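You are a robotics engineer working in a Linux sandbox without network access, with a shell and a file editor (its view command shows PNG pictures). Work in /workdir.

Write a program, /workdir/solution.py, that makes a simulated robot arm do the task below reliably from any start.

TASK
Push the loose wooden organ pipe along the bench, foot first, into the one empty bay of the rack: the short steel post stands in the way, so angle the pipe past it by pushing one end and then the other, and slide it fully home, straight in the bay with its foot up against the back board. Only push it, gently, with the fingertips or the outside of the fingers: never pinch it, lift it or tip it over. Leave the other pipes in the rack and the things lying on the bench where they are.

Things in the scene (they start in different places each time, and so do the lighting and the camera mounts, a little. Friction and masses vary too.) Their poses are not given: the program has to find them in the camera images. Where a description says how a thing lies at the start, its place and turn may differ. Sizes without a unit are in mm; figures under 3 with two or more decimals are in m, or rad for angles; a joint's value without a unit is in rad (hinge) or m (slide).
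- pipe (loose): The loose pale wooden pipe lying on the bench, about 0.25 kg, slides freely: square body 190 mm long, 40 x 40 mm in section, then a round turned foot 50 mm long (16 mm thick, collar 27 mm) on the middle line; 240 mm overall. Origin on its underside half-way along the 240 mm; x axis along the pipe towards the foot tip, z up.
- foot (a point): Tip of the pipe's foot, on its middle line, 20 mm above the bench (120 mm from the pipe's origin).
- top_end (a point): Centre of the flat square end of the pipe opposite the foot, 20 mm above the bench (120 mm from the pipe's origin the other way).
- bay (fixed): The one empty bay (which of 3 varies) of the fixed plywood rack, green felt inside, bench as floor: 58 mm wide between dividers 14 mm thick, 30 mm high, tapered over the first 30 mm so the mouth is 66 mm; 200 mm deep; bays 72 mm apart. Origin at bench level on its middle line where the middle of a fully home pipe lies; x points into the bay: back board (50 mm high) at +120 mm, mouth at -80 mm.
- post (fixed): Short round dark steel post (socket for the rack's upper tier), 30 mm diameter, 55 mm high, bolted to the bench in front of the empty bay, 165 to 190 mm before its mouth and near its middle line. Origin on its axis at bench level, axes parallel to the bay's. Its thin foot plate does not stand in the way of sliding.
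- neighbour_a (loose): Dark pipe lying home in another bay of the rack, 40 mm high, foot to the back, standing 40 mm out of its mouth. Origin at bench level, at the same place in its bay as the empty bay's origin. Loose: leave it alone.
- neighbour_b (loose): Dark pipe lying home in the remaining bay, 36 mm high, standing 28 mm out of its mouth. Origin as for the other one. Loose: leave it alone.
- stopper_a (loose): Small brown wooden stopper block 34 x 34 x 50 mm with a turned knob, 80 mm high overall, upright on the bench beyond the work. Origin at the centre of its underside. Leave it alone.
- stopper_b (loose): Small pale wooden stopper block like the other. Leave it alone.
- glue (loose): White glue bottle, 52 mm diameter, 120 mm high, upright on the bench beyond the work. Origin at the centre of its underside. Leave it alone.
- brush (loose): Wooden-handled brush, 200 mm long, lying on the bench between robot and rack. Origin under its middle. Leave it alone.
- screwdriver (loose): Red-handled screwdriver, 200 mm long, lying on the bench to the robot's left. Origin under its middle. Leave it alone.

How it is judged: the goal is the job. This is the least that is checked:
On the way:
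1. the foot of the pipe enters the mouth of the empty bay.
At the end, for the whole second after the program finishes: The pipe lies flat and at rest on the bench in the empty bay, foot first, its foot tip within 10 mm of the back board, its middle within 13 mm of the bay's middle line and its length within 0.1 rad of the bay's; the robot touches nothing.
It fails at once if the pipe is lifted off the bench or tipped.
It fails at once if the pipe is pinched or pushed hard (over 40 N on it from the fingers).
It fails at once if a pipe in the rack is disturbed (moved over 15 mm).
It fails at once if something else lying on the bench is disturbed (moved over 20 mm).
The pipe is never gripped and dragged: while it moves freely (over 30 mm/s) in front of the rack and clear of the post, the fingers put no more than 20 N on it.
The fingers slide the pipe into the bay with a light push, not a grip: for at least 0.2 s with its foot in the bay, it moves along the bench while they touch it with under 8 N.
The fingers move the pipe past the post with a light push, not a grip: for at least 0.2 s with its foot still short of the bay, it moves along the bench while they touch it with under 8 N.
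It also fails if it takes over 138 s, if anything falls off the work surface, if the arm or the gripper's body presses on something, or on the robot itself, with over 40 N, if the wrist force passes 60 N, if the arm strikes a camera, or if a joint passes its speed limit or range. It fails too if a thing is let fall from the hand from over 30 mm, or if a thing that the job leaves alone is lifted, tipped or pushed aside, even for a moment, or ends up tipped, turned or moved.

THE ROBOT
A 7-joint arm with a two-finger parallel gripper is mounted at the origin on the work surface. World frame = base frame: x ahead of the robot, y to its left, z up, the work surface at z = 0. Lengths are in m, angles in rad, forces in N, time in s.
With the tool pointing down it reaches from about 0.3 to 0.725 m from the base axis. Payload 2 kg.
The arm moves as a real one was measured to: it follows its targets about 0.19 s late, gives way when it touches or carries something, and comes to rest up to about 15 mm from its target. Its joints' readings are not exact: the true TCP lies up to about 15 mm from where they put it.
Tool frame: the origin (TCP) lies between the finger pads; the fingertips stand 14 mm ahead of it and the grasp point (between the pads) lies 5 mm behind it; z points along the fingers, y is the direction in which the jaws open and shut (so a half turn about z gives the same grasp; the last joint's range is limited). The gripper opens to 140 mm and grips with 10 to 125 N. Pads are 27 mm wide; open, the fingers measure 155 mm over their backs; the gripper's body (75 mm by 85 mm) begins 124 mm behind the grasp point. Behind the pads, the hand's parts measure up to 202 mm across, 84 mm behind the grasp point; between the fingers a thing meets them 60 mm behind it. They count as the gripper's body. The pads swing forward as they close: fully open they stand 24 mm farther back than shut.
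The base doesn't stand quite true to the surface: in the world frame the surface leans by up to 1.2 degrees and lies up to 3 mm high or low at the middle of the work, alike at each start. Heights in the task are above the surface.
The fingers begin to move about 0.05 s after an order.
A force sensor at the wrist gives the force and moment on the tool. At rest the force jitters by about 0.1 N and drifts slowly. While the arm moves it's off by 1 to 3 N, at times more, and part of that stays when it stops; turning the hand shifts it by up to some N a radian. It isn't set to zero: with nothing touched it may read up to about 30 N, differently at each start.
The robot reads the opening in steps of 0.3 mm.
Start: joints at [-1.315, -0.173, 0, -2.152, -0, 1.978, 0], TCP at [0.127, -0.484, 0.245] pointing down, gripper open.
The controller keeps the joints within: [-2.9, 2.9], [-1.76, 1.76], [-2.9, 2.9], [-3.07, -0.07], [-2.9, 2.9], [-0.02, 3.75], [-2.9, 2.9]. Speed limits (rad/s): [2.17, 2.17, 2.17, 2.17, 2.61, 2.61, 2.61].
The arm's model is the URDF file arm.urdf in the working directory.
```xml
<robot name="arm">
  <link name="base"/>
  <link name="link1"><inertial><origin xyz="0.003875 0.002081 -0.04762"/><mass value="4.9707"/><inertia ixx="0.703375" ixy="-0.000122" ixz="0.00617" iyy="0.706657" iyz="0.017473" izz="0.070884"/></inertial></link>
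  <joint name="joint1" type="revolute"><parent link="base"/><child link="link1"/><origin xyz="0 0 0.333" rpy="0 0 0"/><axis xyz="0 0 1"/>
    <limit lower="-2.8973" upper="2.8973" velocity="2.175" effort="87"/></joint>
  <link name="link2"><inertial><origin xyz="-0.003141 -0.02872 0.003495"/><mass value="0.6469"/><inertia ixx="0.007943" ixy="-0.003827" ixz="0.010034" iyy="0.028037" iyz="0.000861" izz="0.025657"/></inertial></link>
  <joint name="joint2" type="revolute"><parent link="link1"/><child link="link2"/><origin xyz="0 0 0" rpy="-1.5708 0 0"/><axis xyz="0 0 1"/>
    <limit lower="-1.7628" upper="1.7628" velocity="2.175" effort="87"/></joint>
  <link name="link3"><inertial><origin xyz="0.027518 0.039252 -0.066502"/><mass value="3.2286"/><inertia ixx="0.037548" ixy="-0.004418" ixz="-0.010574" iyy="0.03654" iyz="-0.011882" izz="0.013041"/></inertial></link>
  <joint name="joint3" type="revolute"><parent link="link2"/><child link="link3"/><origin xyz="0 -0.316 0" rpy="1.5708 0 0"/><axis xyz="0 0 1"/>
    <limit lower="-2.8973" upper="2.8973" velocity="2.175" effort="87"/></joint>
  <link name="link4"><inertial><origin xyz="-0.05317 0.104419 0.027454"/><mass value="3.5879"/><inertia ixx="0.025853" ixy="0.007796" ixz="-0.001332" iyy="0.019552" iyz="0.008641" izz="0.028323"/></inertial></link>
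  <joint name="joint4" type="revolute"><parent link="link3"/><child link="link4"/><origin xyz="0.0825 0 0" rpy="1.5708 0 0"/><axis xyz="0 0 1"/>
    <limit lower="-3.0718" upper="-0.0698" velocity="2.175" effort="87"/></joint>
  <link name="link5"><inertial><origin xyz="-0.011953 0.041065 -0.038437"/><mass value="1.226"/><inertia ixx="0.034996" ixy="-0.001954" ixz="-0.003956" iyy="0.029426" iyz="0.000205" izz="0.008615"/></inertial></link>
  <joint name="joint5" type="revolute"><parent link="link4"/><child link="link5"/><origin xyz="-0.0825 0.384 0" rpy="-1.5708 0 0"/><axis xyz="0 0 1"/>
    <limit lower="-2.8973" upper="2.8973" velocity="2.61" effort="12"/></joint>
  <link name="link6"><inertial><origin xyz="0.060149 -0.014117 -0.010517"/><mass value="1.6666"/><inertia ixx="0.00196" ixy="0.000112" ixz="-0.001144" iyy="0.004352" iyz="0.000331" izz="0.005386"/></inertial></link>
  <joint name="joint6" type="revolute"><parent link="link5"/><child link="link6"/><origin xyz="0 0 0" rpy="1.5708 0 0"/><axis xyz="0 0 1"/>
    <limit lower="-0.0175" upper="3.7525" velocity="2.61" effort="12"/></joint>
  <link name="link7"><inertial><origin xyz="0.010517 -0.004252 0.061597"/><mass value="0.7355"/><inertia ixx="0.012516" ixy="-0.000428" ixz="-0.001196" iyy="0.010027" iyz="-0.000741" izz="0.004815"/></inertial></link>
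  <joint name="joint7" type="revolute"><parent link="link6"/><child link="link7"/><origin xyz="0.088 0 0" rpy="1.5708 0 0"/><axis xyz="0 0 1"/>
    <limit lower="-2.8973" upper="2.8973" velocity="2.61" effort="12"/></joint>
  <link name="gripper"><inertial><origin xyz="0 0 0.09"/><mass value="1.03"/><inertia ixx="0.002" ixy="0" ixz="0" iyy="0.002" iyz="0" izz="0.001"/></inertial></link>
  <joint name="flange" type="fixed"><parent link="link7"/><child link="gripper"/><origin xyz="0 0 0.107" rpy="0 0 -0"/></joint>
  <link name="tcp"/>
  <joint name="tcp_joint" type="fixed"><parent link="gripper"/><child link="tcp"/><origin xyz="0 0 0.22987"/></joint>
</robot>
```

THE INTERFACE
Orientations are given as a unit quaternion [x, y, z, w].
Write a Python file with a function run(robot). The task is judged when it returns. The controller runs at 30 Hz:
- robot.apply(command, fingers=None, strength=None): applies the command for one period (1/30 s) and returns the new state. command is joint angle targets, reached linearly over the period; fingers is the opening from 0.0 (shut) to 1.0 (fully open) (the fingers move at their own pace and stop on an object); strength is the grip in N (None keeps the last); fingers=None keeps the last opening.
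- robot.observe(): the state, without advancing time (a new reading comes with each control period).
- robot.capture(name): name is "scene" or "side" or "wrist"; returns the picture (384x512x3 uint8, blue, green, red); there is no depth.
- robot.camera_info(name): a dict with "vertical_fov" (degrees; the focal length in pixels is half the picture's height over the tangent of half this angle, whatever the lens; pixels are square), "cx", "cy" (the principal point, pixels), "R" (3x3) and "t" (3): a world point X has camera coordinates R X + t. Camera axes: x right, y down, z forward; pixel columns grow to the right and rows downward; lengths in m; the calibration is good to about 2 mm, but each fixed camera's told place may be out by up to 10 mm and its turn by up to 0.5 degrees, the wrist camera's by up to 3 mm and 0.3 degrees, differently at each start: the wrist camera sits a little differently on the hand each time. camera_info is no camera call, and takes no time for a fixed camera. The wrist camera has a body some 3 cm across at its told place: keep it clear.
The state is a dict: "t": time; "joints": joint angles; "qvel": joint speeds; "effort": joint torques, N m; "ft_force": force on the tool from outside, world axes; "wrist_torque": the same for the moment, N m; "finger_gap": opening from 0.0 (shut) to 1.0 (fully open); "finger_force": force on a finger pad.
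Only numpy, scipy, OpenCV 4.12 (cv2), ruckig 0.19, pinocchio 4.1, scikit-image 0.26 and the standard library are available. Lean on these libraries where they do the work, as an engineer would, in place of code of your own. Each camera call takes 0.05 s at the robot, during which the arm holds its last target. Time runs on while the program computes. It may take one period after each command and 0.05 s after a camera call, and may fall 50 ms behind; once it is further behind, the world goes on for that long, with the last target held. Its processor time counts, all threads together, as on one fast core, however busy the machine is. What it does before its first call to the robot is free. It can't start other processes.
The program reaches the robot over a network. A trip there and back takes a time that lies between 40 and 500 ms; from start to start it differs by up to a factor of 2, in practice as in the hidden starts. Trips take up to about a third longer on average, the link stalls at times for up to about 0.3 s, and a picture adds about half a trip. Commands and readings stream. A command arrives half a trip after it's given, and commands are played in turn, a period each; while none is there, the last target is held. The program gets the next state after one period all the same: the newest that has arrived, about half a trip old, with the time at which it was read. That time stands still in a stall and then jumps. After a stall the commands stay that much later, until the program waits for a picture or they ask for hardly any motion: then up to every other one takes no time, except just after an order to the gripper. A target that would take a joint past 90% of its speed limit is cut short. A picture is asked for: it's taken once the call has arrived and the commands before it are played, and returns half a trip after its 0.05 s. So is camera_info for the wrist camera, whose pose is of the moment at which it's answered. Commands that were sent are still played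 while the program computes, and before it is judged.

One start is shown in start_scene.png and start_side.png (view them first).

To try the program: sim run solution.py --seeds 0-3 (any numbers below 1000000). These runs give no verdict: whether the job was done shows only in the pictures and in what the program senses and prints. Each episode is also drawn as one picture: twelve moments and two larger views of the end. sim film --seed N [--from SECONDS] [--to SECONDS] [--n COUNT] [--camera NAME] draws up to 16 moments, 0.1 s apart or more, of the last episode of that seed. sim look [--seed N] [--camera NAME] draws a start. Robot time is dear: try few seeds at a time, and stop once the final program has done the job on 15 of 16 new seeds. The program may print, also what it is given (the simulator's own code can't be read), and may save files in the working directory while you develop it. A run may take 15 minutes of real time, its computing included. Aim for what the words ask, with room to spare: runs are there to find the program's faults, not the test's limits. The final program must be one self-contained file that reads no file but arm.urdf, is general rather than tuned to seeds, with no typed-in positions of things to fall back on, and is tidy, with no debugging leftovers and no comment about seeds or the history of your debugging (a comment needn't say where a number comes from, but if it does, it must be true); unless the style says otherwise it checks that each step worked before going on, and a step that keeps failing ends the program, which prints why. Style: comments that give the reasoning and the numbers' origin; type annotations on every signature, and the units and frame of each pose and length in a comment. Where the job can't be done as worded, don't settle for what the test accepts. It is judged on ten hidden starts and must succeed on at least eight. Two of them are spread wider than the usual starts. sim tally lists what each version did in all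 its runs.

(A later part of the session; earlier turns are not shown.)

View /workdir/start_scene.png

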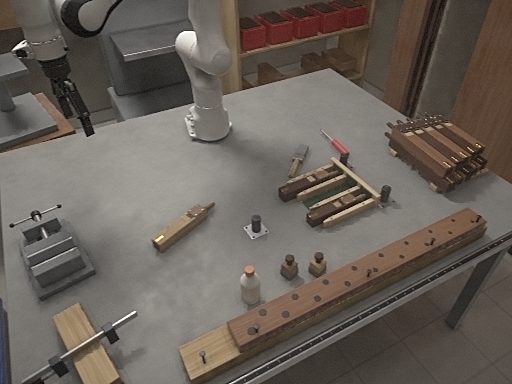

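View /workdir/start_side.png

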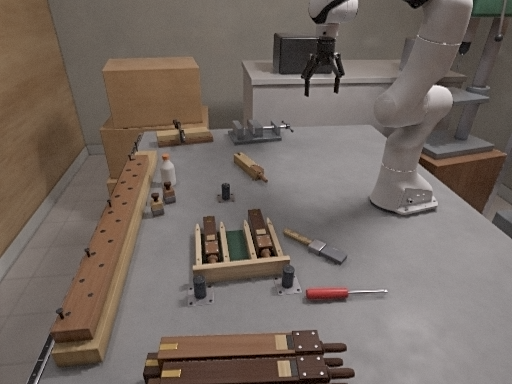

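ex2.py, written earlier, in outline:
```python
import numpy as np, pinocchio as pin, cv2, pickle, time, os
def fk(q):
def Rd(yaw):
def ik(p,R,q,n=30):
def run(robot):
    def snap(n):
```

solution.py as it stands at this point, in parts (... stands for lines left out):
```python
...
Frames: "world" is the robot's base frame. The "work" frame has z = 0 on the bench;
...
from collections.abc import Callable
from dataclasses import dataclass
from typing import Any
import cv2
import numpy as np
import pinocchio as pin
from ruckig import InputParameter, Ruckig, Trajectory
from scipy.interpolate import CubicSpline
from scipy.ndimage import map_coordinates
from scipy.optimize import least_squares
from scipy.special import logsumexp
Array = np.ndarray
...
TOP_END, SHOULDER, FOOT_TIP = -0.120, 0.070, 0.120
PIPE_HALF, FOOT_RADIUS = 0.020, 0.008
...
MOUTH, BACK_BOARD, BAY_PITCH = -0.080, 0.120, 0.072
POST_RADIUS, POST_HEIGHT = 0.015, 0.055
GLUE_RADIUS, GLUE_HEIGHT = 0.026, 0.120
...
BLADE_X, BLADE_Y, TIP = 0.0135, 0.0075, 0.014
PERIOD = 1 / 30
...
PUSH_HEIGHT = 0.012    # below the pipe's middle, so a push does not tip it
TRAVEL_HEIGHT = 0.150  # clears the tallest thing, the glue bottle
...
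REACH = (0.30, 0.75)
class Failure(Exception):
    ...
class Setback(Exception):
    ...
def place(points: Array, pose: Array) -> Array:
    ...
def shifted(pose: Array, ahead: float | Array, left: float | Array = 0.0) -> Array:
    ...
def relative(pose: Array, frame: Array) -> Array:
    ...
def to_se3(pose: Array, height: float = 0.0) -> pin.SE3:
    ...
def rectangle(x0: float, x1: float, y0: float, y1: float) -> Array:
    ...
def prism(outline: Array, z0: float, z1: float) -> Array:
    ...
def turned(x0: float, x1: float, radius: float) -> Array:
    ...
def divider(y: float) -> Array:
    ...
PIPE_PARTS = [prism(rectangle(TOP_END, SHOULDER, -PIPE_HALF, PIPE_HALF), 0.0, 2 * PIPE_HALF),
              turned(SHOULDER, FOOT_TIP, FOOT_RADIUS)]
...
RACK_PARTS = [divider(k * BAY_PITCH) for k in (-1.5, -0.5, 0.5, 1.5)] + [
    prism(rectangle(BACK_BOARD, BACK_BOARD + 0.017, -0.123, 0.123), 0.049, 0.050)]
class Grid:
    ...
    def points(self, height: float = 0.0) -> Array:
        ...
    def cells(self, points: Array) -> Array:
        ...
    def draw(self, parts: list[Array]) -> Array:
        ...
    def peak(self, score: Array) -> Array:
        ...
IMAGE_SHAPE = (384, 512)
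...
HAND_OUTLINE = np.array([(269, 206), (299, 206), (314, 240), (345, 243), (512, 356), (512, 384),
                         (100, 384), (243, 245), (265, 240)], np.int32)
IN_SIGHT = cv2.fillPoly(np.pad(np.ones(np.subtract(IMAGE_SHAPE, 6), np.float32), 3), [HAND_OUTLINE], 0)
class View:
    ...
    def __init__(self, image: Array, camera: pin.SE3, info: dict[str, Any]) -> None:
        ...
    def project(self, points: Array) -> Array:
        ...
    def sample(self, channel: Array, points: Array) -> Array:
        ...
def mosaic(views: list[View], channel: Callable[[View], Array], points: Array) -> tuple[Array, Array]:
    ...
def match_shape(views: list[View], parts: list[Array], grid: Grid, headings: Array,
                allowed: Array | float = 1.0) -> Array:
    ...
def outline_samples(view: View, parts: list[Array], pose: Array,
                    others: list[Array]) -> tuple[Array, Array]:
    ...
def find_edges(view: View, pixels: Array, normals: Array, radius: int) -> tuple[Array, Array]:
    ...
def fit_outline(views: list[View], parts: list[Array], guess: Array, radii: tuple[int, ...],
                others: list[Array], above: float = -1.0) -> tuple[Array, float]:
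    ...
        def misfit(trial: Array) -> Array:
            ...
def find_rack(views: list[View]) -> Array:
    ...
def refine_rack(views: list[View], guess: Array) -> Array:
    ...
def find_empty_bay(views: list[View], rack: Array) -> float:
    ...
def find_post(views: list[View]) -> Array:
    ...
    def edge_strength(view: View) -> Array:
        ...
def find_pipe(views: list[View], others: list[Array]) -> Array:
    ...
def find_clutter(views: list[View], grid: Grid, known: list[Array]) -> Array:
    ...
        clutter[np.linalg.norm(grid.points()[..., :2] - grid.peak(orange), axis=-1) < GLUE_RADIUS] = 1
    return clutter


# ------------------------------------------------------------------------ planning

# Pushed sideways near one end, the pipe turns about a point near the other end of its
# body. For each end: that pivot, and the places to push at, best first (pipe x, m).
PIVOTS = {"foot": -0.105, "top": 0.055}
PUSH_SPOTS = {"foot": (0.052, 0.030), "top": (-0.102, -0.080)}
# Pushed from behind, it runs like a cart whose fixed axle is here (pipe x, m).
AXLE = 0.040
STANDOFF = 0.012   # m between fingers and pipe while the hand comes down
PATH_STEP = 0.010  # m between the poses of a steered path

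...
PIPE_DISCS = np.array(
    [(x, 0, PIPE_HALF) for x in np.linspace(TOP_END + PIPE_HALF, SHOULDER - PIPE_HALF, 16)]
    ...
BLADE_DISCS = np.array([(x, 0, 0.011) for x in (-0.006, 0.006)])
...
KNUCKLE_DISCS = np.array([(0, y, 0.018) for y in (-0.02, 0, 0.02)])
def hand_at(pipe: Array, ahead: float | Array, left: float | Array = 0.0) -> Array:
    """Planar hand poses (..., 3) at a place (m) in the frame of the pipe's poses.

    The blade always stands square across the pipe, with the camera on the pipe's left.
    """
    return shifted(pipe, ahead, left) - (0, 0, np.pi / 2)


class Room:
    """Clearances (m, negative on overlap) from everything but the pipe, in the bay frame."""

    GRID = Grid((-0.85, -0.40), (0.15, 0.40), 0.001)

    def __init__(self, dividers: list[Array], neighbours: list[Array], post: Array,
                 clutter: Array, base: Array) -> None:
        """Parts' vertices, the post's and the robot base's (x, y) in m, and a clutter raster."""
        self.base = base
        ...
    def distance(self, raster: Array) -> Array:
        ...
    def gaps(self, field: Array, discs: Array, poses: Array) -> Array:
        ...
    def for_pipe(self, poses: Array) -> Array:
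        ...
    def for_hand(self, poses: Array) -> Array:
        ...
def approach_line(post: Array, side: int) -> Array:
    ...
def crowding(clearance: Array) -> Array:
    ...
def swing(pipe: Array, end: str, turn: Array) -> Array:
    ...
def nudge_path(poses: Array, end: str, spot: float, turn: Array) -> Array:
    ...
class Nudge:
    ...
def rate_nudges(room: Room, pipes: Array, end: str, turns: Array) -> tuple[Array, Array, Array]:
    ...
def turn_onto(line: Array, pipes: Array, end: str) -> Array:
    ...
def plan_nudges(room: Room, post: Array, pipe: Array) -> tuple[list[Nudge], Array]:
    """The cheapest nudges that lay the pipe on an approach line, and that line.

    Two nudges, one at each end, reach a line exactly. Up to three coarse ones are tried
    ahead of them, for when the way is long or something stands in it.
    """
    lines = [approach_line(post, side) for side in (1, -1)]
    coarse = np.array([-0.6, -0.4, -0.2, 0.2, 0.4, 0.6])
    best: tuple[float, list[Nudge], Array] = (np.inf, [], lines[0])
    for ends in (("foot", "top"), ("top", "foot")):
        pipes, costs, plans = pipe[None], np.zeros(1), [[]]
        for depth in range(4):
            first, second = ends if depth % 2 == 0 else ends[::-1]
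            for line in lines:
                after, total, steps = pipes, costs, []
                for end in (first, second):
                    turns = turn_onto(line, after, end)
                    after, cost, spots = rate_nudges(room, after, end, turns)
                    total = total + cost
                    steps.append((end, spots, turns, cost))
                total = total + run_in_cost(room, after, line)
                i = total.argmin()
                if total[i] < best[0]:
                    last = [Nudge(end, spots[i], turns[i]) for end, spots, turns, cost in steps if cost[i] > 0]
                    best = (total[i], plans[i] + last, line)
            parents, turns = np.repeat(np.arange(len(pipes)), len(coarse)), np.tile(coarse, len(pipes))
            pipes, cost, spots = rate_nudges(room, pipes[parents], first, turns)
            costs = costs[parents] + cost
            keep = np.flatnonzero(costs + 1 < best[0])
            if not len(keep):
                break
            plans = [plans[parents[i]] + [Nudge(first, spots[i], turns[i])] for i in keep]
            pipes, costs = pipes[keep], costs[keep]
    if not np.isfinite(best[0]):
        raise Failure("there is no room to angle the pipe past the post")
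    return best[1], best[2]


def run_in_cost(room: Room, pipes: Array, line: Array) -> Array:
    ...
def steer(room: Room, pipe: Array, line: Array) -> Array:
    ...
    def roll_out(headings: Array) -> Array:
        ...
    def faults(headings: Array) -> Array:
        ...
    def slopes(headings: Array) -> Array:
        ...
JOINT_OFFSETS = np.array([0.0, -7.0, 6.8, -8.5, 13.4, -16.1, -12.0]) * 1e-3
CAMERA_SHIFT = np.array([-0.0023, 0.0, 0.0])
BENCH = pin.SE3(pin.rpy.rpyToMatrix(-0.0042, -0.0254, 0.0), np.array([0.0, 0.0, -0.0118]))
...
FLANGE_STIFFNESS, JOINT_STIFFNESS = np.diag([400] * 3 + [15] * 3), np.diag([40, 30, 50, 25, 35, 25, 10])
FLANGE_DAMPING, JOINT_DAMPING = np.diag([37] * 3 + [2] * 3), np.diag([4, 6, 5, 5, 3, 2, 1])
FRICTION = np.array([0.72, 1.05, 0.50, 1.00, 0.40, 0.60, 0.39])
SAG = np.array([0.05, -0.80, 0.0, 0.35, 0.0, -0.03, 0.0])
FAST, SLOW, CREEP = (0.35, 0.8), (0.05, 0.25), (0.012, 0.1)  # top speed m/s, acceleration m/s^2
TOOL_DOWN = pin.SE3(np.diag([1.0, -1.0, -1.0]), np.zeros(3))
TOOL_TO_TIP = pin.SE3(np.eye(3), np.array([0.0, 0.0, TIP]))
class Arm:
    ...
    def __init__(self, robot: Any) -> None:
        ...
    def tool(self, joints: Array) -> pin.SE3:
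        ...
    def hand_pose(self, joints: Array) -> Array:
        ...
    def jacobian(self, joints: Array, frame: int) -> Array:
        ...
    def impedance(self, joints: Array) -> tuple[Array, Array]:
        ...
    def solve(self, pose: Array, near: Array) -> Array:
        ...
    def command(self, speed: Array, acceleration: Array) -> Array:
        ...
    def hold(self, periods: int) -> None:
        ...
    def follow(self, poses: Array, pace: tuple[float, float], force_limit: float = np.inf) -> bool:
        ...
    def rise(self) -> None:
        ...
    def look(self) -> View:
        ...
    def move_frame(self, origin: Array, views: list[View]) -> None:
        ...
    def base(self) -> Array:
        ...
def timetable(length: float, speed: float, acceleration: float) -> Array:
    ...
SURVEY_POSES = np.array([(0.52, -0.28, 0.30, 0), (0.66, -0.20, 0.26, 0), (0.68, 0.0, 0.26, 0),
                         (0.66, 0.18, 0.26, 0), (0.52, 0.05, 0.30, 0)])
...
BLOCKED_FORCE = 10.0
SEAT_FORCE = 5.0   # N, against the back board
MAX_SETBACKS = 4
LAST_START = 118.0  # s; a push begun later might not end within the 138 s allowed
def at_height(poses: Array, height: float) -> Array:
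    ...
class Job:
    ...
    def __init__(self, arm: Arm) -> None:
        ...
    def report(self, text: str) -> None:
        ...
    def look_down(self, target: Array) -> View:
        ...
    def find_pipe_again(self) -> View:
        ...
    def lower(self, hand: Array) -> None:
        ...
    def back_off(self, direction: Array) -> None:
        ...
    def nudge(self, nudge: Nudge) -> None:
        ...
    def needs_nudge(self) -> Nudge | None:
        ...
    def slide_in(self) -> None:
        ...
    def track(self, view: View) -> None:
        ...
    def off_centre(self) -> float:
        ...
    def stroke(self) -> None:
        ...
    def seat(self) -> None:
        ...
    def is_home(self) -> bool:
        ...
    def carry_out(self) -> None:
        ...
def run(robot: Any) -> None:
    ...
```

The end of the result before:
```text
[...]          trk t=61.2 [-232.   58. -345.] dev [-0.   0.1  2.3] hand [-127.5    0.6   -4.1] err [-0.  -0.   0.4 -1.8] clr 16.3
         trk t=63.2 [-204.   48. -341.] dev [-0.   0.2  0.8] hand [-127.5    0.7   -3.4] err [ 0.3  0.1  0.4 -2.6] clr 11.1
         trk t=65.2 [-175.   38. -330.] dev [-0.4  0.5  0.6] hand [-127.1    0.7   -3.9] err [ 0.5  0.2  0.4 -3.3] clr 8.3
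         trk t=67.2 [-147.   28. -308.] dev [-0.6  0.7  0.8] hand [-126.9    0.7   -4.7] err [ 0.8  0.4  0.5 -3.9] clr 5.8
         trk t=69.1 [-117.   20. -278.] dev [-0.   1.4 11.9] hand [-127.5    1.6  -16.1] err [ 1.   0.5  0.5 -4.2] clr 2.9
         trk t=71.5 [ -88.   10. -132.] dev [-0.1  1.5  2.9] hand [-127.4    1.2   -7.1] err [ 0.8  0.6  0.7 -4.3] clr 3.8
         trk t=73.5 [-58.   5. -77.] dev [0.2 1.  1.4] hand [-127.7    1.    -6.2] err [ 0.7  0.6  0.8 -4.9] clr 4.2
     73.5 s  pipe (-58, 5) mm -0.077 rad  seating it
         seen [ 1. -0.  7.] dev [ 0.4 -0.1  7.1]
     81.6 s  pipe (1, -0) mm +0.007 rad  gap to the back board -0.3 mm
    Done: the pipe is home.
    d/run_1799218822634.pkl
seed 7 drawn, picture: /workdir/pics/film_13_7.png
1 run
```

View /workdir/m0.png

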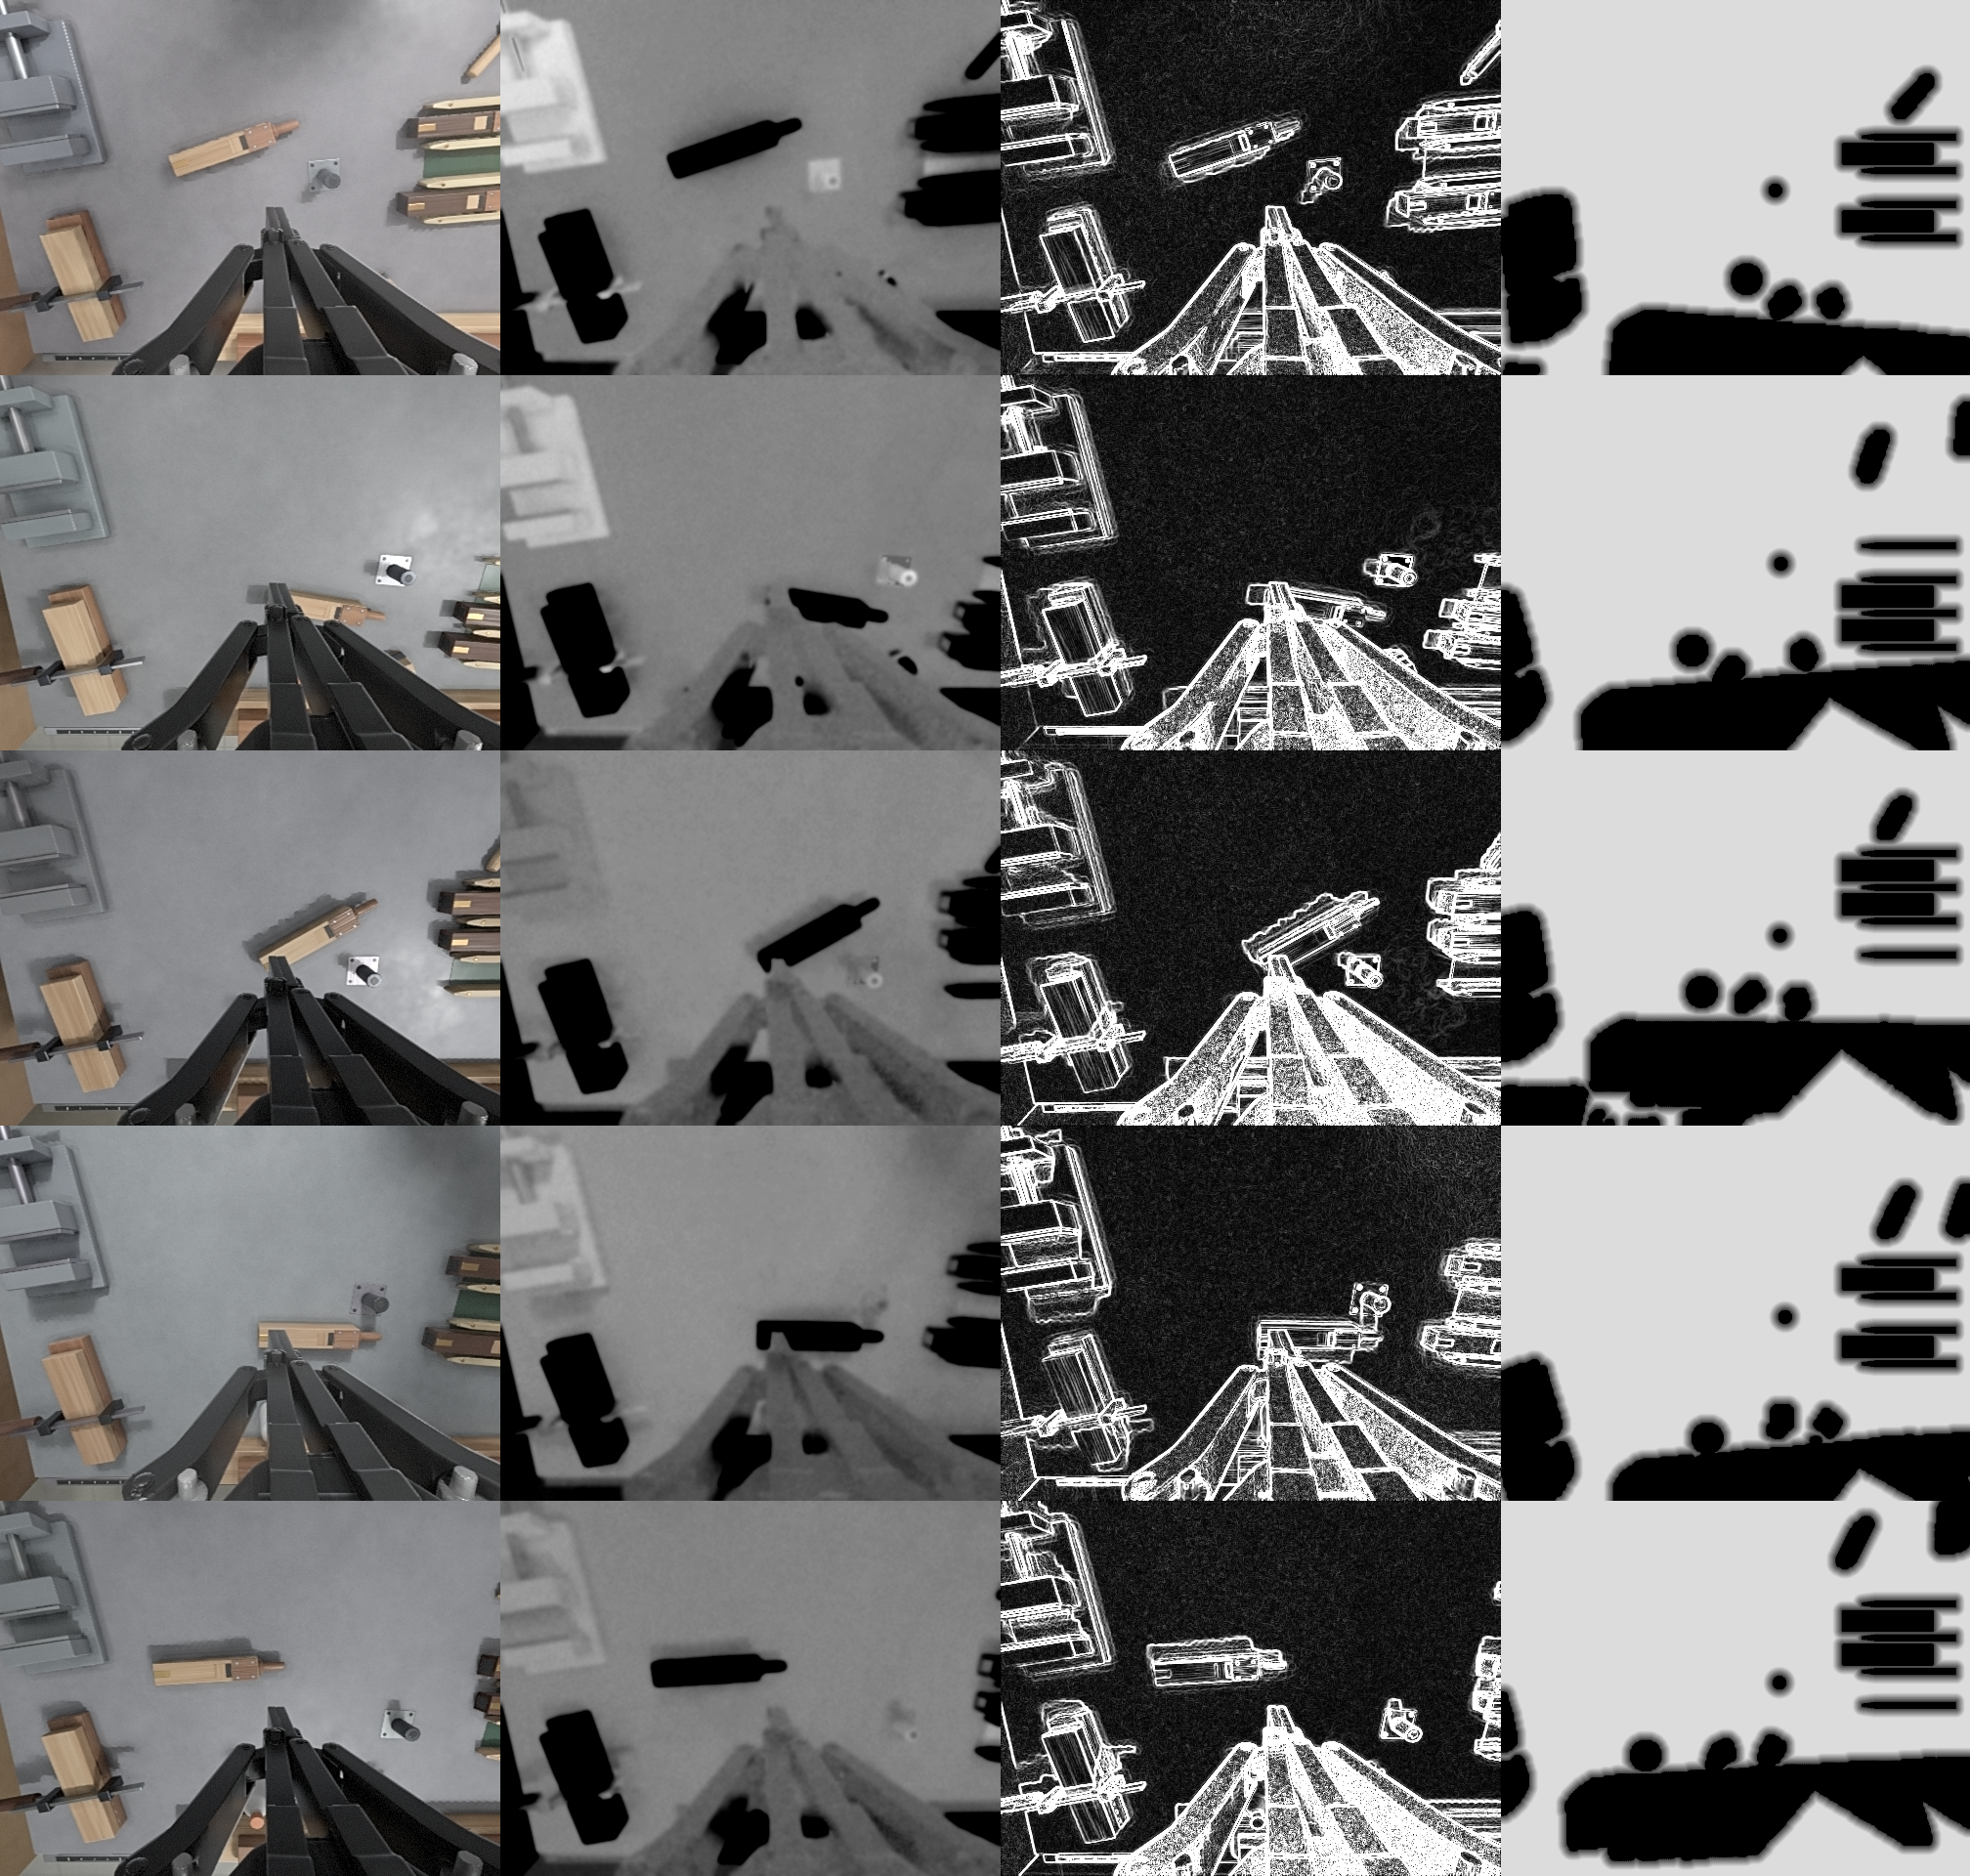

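```bash
cd /workdir; for s in $(seq 8 37); do sim look --seed $s; done | sed 's/picture: //' > looks; python3 -c "
import cv2,numpy as np
I=[]
for i,f in enumerate(open('looks').read().split()):
  im=cv2.imread(f)[110:320,60:440].copy();cv2.putText(im,str(i+8),(5,15),0,.6,(0,0,255),2);I.append(im)
cv2.imwrite('m0.png',np.vstack([np.hstack(I[k:k+5]) for k in range(0,30,5)]))"
```

View /workdir/m0.png

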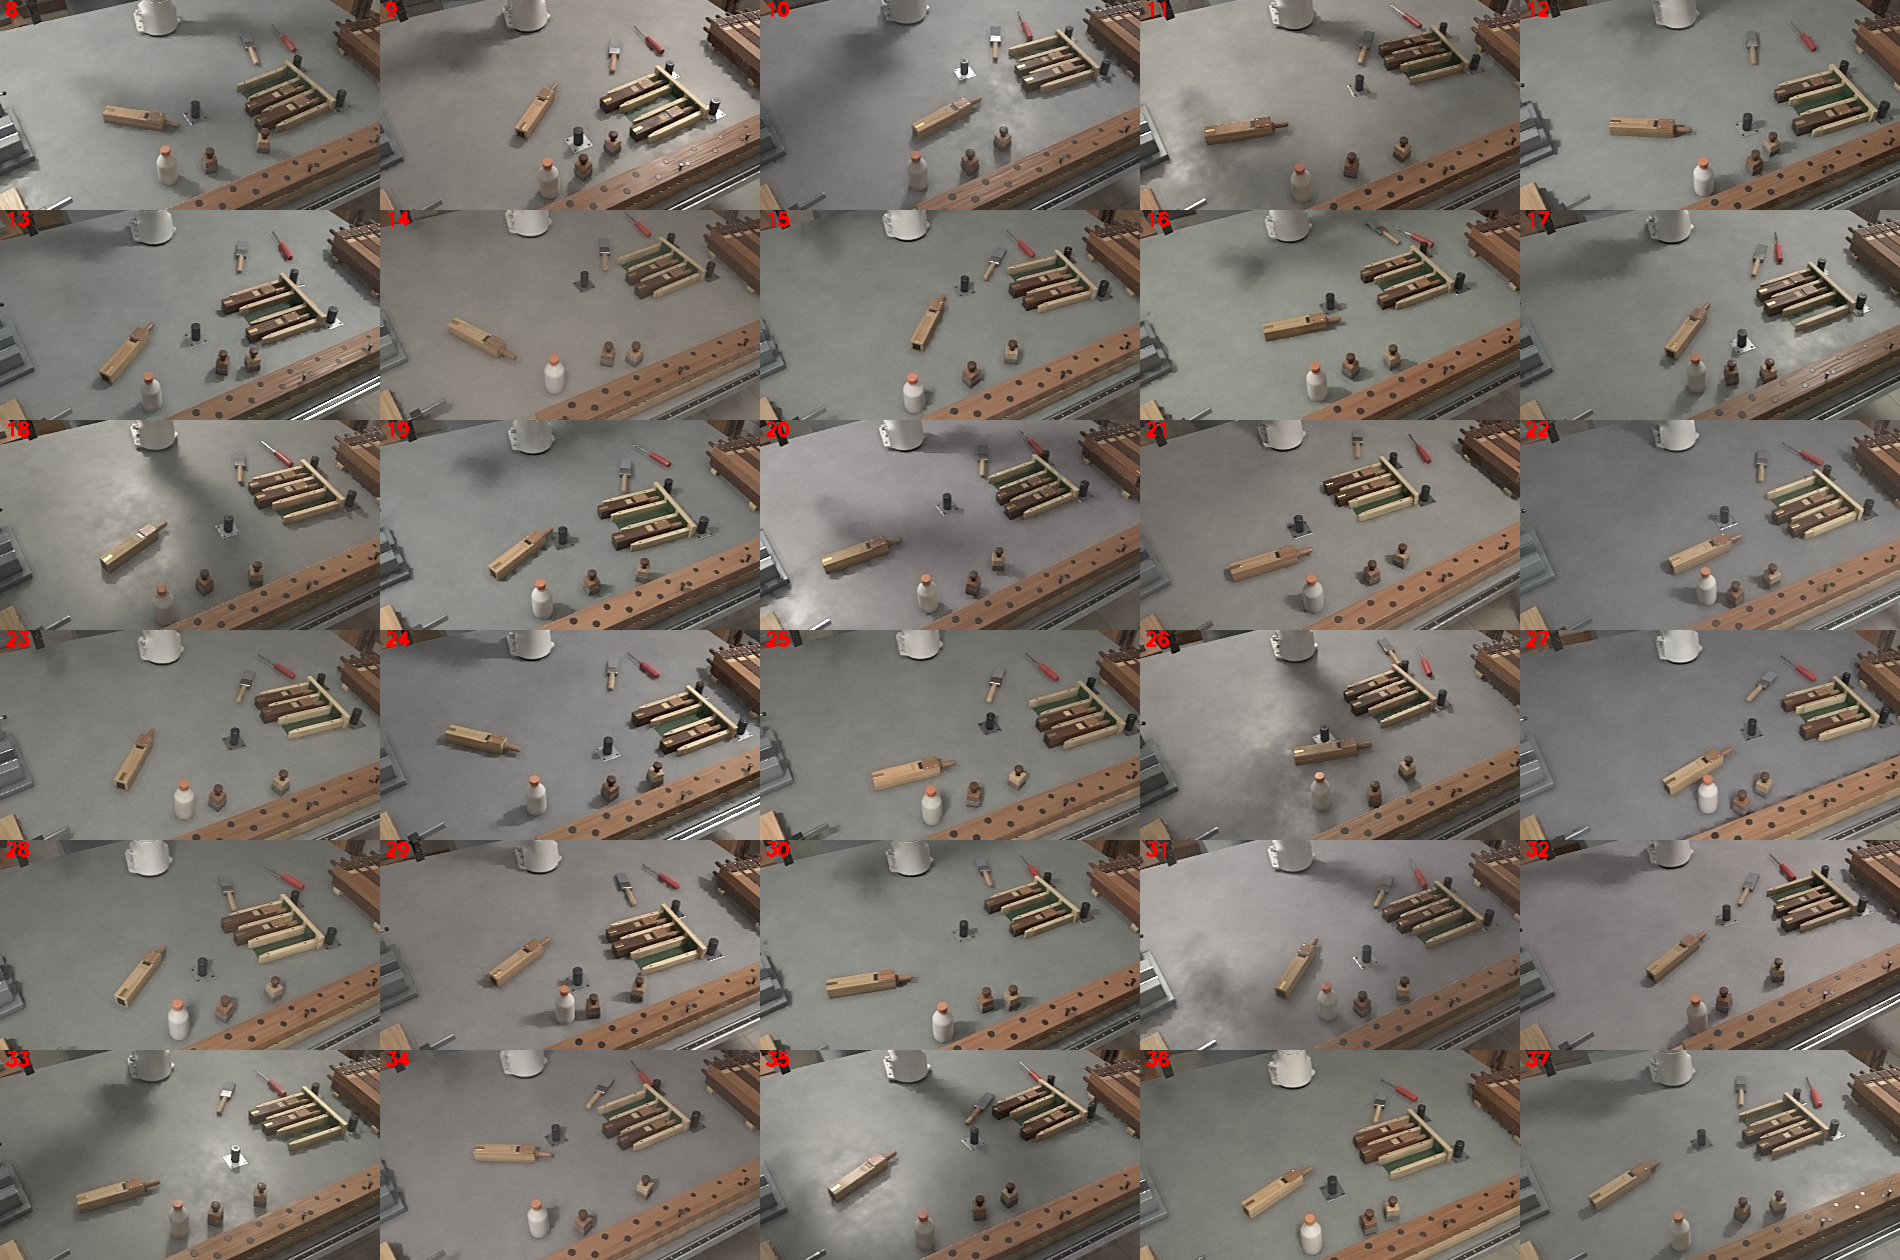

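```bash
cd /workdir; python3 - <<'E'
s=open('solution.py').read()
def rep(a,b):
    global s
    assert s.count(a)==1,a
    s=s.replace(a,b)
rep('''# body. For each end: that pivot, and the places to push at, best first (pipe x, m).
PIVOTS = {"foot": -0.105, "top": 0.055}''','''# body. For each end: that pivot, as measured in trial pushes, and the places to push at,
# best first (pipe x, m).
PIVOTS = {"foot": -0.093, "top": 0.043}''')
rep('GRID = Grid((-0.85, -0.40), (0.15, 0.40), 0.001)','GRID = Grid((-0.96, -0.48), (0.16, 0.48), 0.001)')
rep('''                total = total + run_in_cost(room, after, line)
''','''                # Much over 0.24 rad of slant leaves little room in the bay's mouth.
                total = total + run_in_cost(room, after, line) + (max(abs(line[2]) - 0.24, 0) / 0.05) ** 2
''')
open('solution.py','w').write(s)
E
cat > mc.py <<'E'
import sys,numpy as np,cv2,time
from solution import *
np.set_printoptions(suppress=True,precision=3,linewidth=200)
G=Grid(Room.GRID.low,Room.GRID.high,.004)
def world(rng):
    while 1:
        k=rng.integers(-1,2)*BAY_PITCH;rackw=np.array([rng.uniform(.44,.68),rng.uniform(.09,.29),np.pi/2+rng.uniform(-.17,.17)]);bay=shifted(rackw,0,k)
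        if bay[0]<.69: break
    rel=lambda x,y,h=0:relative(np.array([x,y,h]),bay)
    rack=np.array([0,-k,0]);post=np.array([rng.uniform(-.27,-.245),rng.uniform(-.016,.016)])
    P=G.points();cl=np.zeros(P.shape[:2],np.uint8);W=place(P[...,:2].reshape(-1,2),bay).reshape(*P.shape[:2],2)
    cl[(W[...,0]>.8)&(W[...,1]>-.42)]=1
    for (x,y),r in(((.735,-.22),.026),((.745,-.1),.026),((.745,0),.026)):
        c=rel(x+rng.uniform(-.025,.03),y+rng.uniform(-.04,.04))[:2]
        if np.linalg.norm(c-post)>.07: cl[np.linalg.norm(P[...,:2]-c,axis=-1)<r]=1
    rp=[place(p,rack) for p in RACK_PARTS];nb=[place(PIPE_PARTS[0],shifted(rack,0,y)) for y in BAY_PITCH*np.array([-1,0,1]) if y!=k]
    return Room(rp[:-1],nb,post,cl,rel(0,0)[:2]),post,rel
def draw(room,poses):
    im=cv2.cvtColor((np.clip(room.to_any,0,.02)*8000+60*(room.to_any>0)).astype(np.uint8),8)
    im[np.linalg.norm(Room.GRID.points()[...,:2]-room.base,axis=-1)>REACH[1]]//=2
    for p in poses:
        for q in PIPE_PARTS: cv2.polylines(im,[cv2.convexHull(np.int32(Room.GRID.cells(place(q,p))[:,::-1]))],True,(0,0,255),2)
    return cv2.resize(im[150:1000,180:780],None,fx=.5,fy=.5,interpolation=cv2.INTER_AREA)
if __name__=='__main__':
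  rng=np.random.default_rng(0);st=[];bad=[];tm=0;cs=[]
  for w in range(40):
    room,post,rel=world(rng)
    for n in range(10):
        while 1:
            pipe=rel(rng.uniform(.42,.69),rng.uniform(-.42,-.07),np.pi/2+rng.uniform(-1.1,1.1))
            if room.for_pipe(pipe)>.01 and room.gaps(room.to_clutter,PIPE_DISCS,pipe).min()>.025 and shifted(pipe,.12)[0]<-.15: break
        j=Job.__new__(Job);j.room,j.post,j.pipe=room,post,pipe;k=0;tr=[pipe]
        try:
            while k<12:
                t=time.process_time();nd=j.needs_nudge();tm=max(tm,time.process_time()-t)
                if not nd: break
                j.pipe=swing(j.pipe,nd.end,np.array(nd.turn*(1+rng.normal()*.03)))[-1]+rng.normal(size=3)*[.0005,.001,.006];k+=1;tr.append(j.pipe)
            c=room.for_pipe(steer(room,j.pipe,j.line)).min();cs.append(c)
            if c<0 or k>7: bad.append(draw(room,tr));print('poor',k,c,post,j.line)
        except Failure as e: k=13;bad.append(draw(room,tr))
        st.append(k)
  print(np.bincount(st),tm,np.percentile(cs,[0,2,10,50])*1e3)
  bad=bad[:18]
  while len(bad)%6 or not bad: bad.append(np.zeros((425,300,3),np.uint8))
  cv2.imwrite('m0.png',np.vstack([np.hstack(bad[i:i+6]) for i in range(0,len(bad),6)]))
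E
python3 mc.py
```

View /workdir/m0.png

```text
[  2  23 136  81  48  15   4   2   0   0   0   0   0  89] 0.15637246000000005 [1.022 2.566 5.144 6.521]
```

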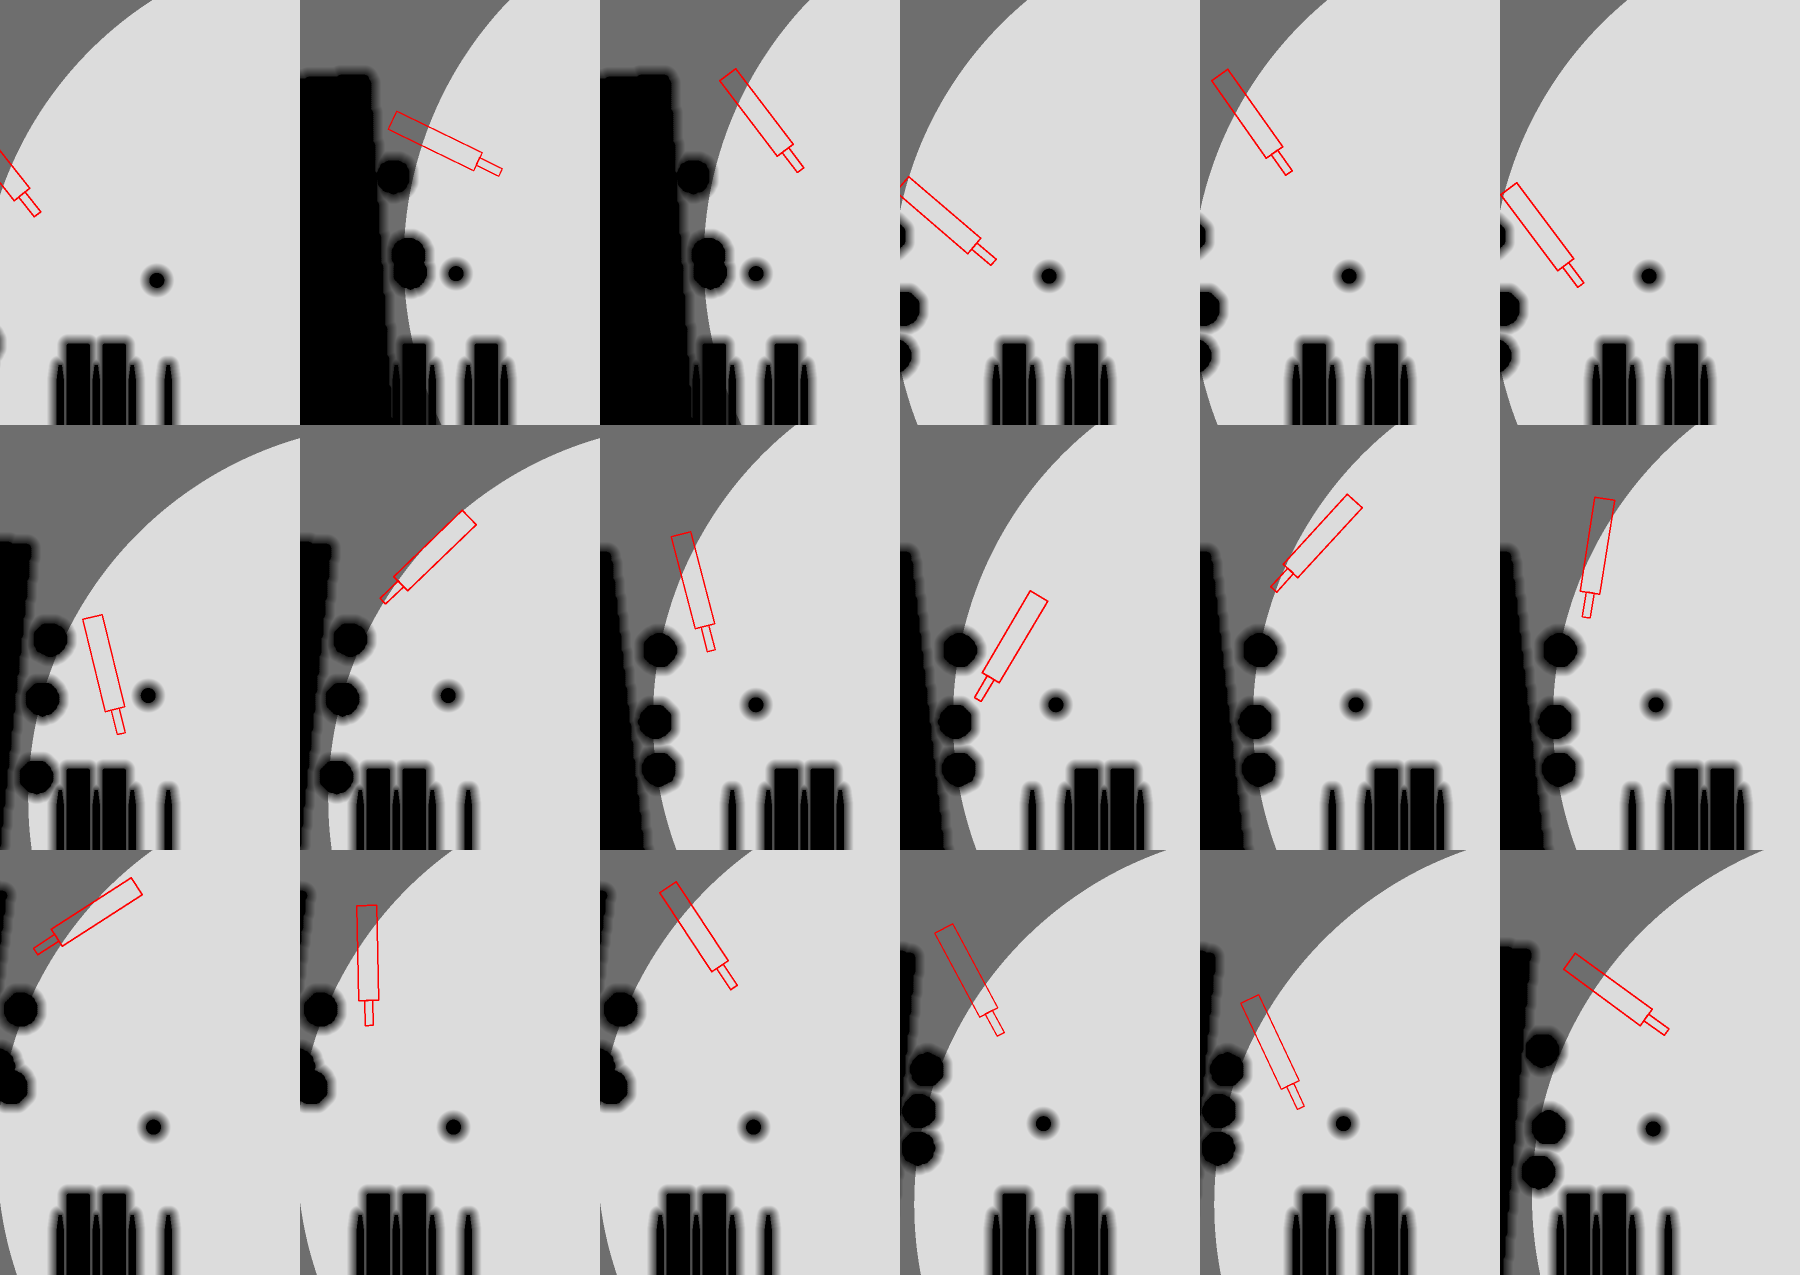

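```bash
cd /workdir; for s in $(seq 38 79); do sim look --seed $s; done | sed 's/picture: //' >> looks; cat > dist.py <<'E'
import cv2,numpy as np,pickle,glob,pinocchio as pin,solution as S
from solution import *
np.set_printoptions(suppress=True,precision=3,linewidth=200)
o=pickle.load(open(sorted(glob.glob('d/ex1*'))[1],'rb'));im0,ci=o[0][1:3]
S.IN_SIGHT[:]=1;cam=BENCH.actInv(pin.SE3(np.array(ci['R']),np.array(ci['t'])).inverse())
sift=cv2.SIFT_create();m=np.full((384,512),255,np.uint8);m[:110]=0;m[110:300,120:400]=0
k0,d0=sift.detectAndCompute(im0,m);out=[]
for i,f in enumerate(open('looks').read().split()):
    im=cv2.imread(f);k,d=sift.detectAndCompute(im,None)
    M=[a for a,b in cv2.BFMatcher().knnMatch(d0,d,2) if a.distance<.75*b.distance]
    H,_=cv2.findHomography(np.array([k[a.trainIdx].pt for a in M]),np.array([k0[a.queryIdx].pt for a in M]),cv2.RANSAC,2)
    v=View(cv2.warpPerspective(im,H,(512,384)),cam,ci);v.yellow=v.warm
    g=Grid((.2,-.7),(.95,.3),.004);P=g.points()
    p=match_shape([v],PIPE_PARTS,g,np.arange(0.2,3,.06),(P[...,0]<.71)&(P[...,1]<-.04)&(P[...,1]>-.48))
    out.append([i+8,*p[:2],p[2]-np.pi/2,np.linalg.norm(p[:2]),np.linalg.norm(shifted(p,-.12)[:2]),np.linalg.norm(shifted(p,.12)[:2])])
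out=np.array(out);np.save('dist.npy',out);print(np.percentile(out,[0,5,50,95,100],axis=0));print(out[np.argsort(-out[:,5])[:10]]);print(out[np.argsort(-abs(out[:,3]))[:6]]);print(out[np.argsort(-out[:,2])[:6]])
E
python3 dist.py; python3 -c "
from ex2 import *
for z in (.026,.15,.17):
  q=np.array([0,.5,0,-1.5,0,2,0.])
  for r in (.7,.75,.77,.78,.79,.8):
    q=ik(np.array([r,0,z+.01]),Rd(0),q,50);print(z,r,q.round(2),fk(q).translation.round(3))"
```

```text
[[ 8.     0.232 -0.384 -1.011  0.238  0.295  0.234]
 [11.55   0.412 -0.357 -0.678  0.496  0.529  0.433]
 [43.5    0.53  -0.246 -0.051  0.581  0.645  0.552]
 [75.45   0.632 -0.104  0.723  0.67   0.723  0.671]
 [79.     0.708 -0.044  1.029  0.73   0.846  0.723]]
[[38.     0.676 -0.276  0.909  0.73   0.846  0.616]
 [42.     0.708 -0.156  0.309  0.725  0.792  0.673]
 [13.     0.552 -0.296  0.549  0.626  0.732  0.526]
 [25.     0.636 -0.248 -0.051  0.683  0.729  0.655]
 [36.     0.572 -0.256  0.369  0.627  0.717  0.548]
 [19.     0.568 -0.244  0.489  0.618  0.716  0.53 ]
 [77.     0.548 -0.32   0.129  0.635  0.714  0.569]
 [30.     0.556 -0.352 -0.171  0.658  0.713  0.622]
 [21.     0.592 -0.284 -0.051  0.657  0.712  0.62 ]
 [52.     0.6   -0.252  0.009  0.651  0.707  0.613]]
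[[61.     0.536 -0.14   1.029  0.554  0.67   0.44 ]
 [14.     0.556 -0.364 -1.011  0.665  0.624  0.723]
 [38.     0.676 -0.276  0.909  0.73   0.846  0.616]
 [67.     0.5   -0.372 -0.891  0.623  0.605  0.663]
 [23.     0.516 -0.284  0.849  0.589  0.707  0.473]
 [15.     0.516 -0.136  0.789  0.534  0.64   0.434]]
[[73.     0.408 -0.044 -0.231  0.41   0.413  0.441]
 [28.     0.232 -0.052  0.069  0.238  0.295  0.234]
 [10.     0.576 -0.096  0.069  0.584  0.623  0.568]
 [26.     0.564 -0.104 -0.411  0.574  0.559  0.612]
 [79.     0.508 -0.104 -0.111  0.519  0.543  0.521]
 [68.     0.504 -0.128  0.069  0.52   0.569  0.496]]
0.026 0.7 [ 0.    0.64  0.   -1.57 -0.    2.21  0.  ] [ 0.7   -0.     0.036]
0.026 0.75 [ 0.    0.82  0.   -1.27 -0.    2.08 -0.  ] [ 0.75  -0.     0.036]
0.026 0.77 [ 0.    0.91  0.   -1.11 -0.    2.01 -0.  ] [0.77  0.    0.036]
0.026 0.78 [ 0.    0.96  0.   -1.01 -0.    1.97 -0.  ] [0.78  0.    0.036]
0.026 0.79 [ 0.    1.03  0.   -0.89 -0.    1.92 -0.  ] [ 0.79  -0.     0.036]
0.026 0.8 [ 0.    1.11  0.   -0.73 -0.    1.85 -0.  ] [0.8   0.    0.036]
0.15 0.7 [ 0.    0.51  0.   -1.46 -0.    1.97 -0.  ] [0.7  0.   0.16]
0.15 0.75 [ 0.    0.72  0.   -1.12 -0.    1.83 -0.  ] [0.75 0.   0.16]
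0.15 0.77 [ 0.    0.83  0.   -0.92 -0.    1.75 -0.  ] [0.77 0.   0.16]
0.15 0.78 [ 0.    0.92  0.   -0.77 -0.    1.69 -0.  ] [0.78 0.   0.16]
0.15 0.79 [ 0.    1.16  0.   -0.33 -0.    1.49 -0.  ] [0.787 0.    0.159]
0.15 0.8 [ 0.    1.33  0.   -0.02 -0.    1.36 -0.  ] [0.772 0.    0.154]
0.17 0.7 [ 0.    0.5   0.   -1.43 -0.    1.92 -0.  ] [0.7  0.   0.18]
0.17 0.75 [ 0.    0.71  0.   -1.07 -0.    1.78 -0.  ] [ 0.75 -0.    0.18]
0.17 0.77 [ 0.    0.84  0.   -0.85 -0.    1.69 -0.  ] [0.77 0.   0.18]
0.17 0.78 [ 0.    0.95  0.   -0.66 -0.    1.61 -0.  ] [0.78 0.   0.18]
0.17 0.79 [ 0.    1.15  0.   -0.3  -0.    1.45 -0.  ] [0.782 0.    0.178]
0.17 0.8 [ 0.    0.81  0.   -0.9  -0.    1.71 -0.  ] [0.765 0.    0.183]
```

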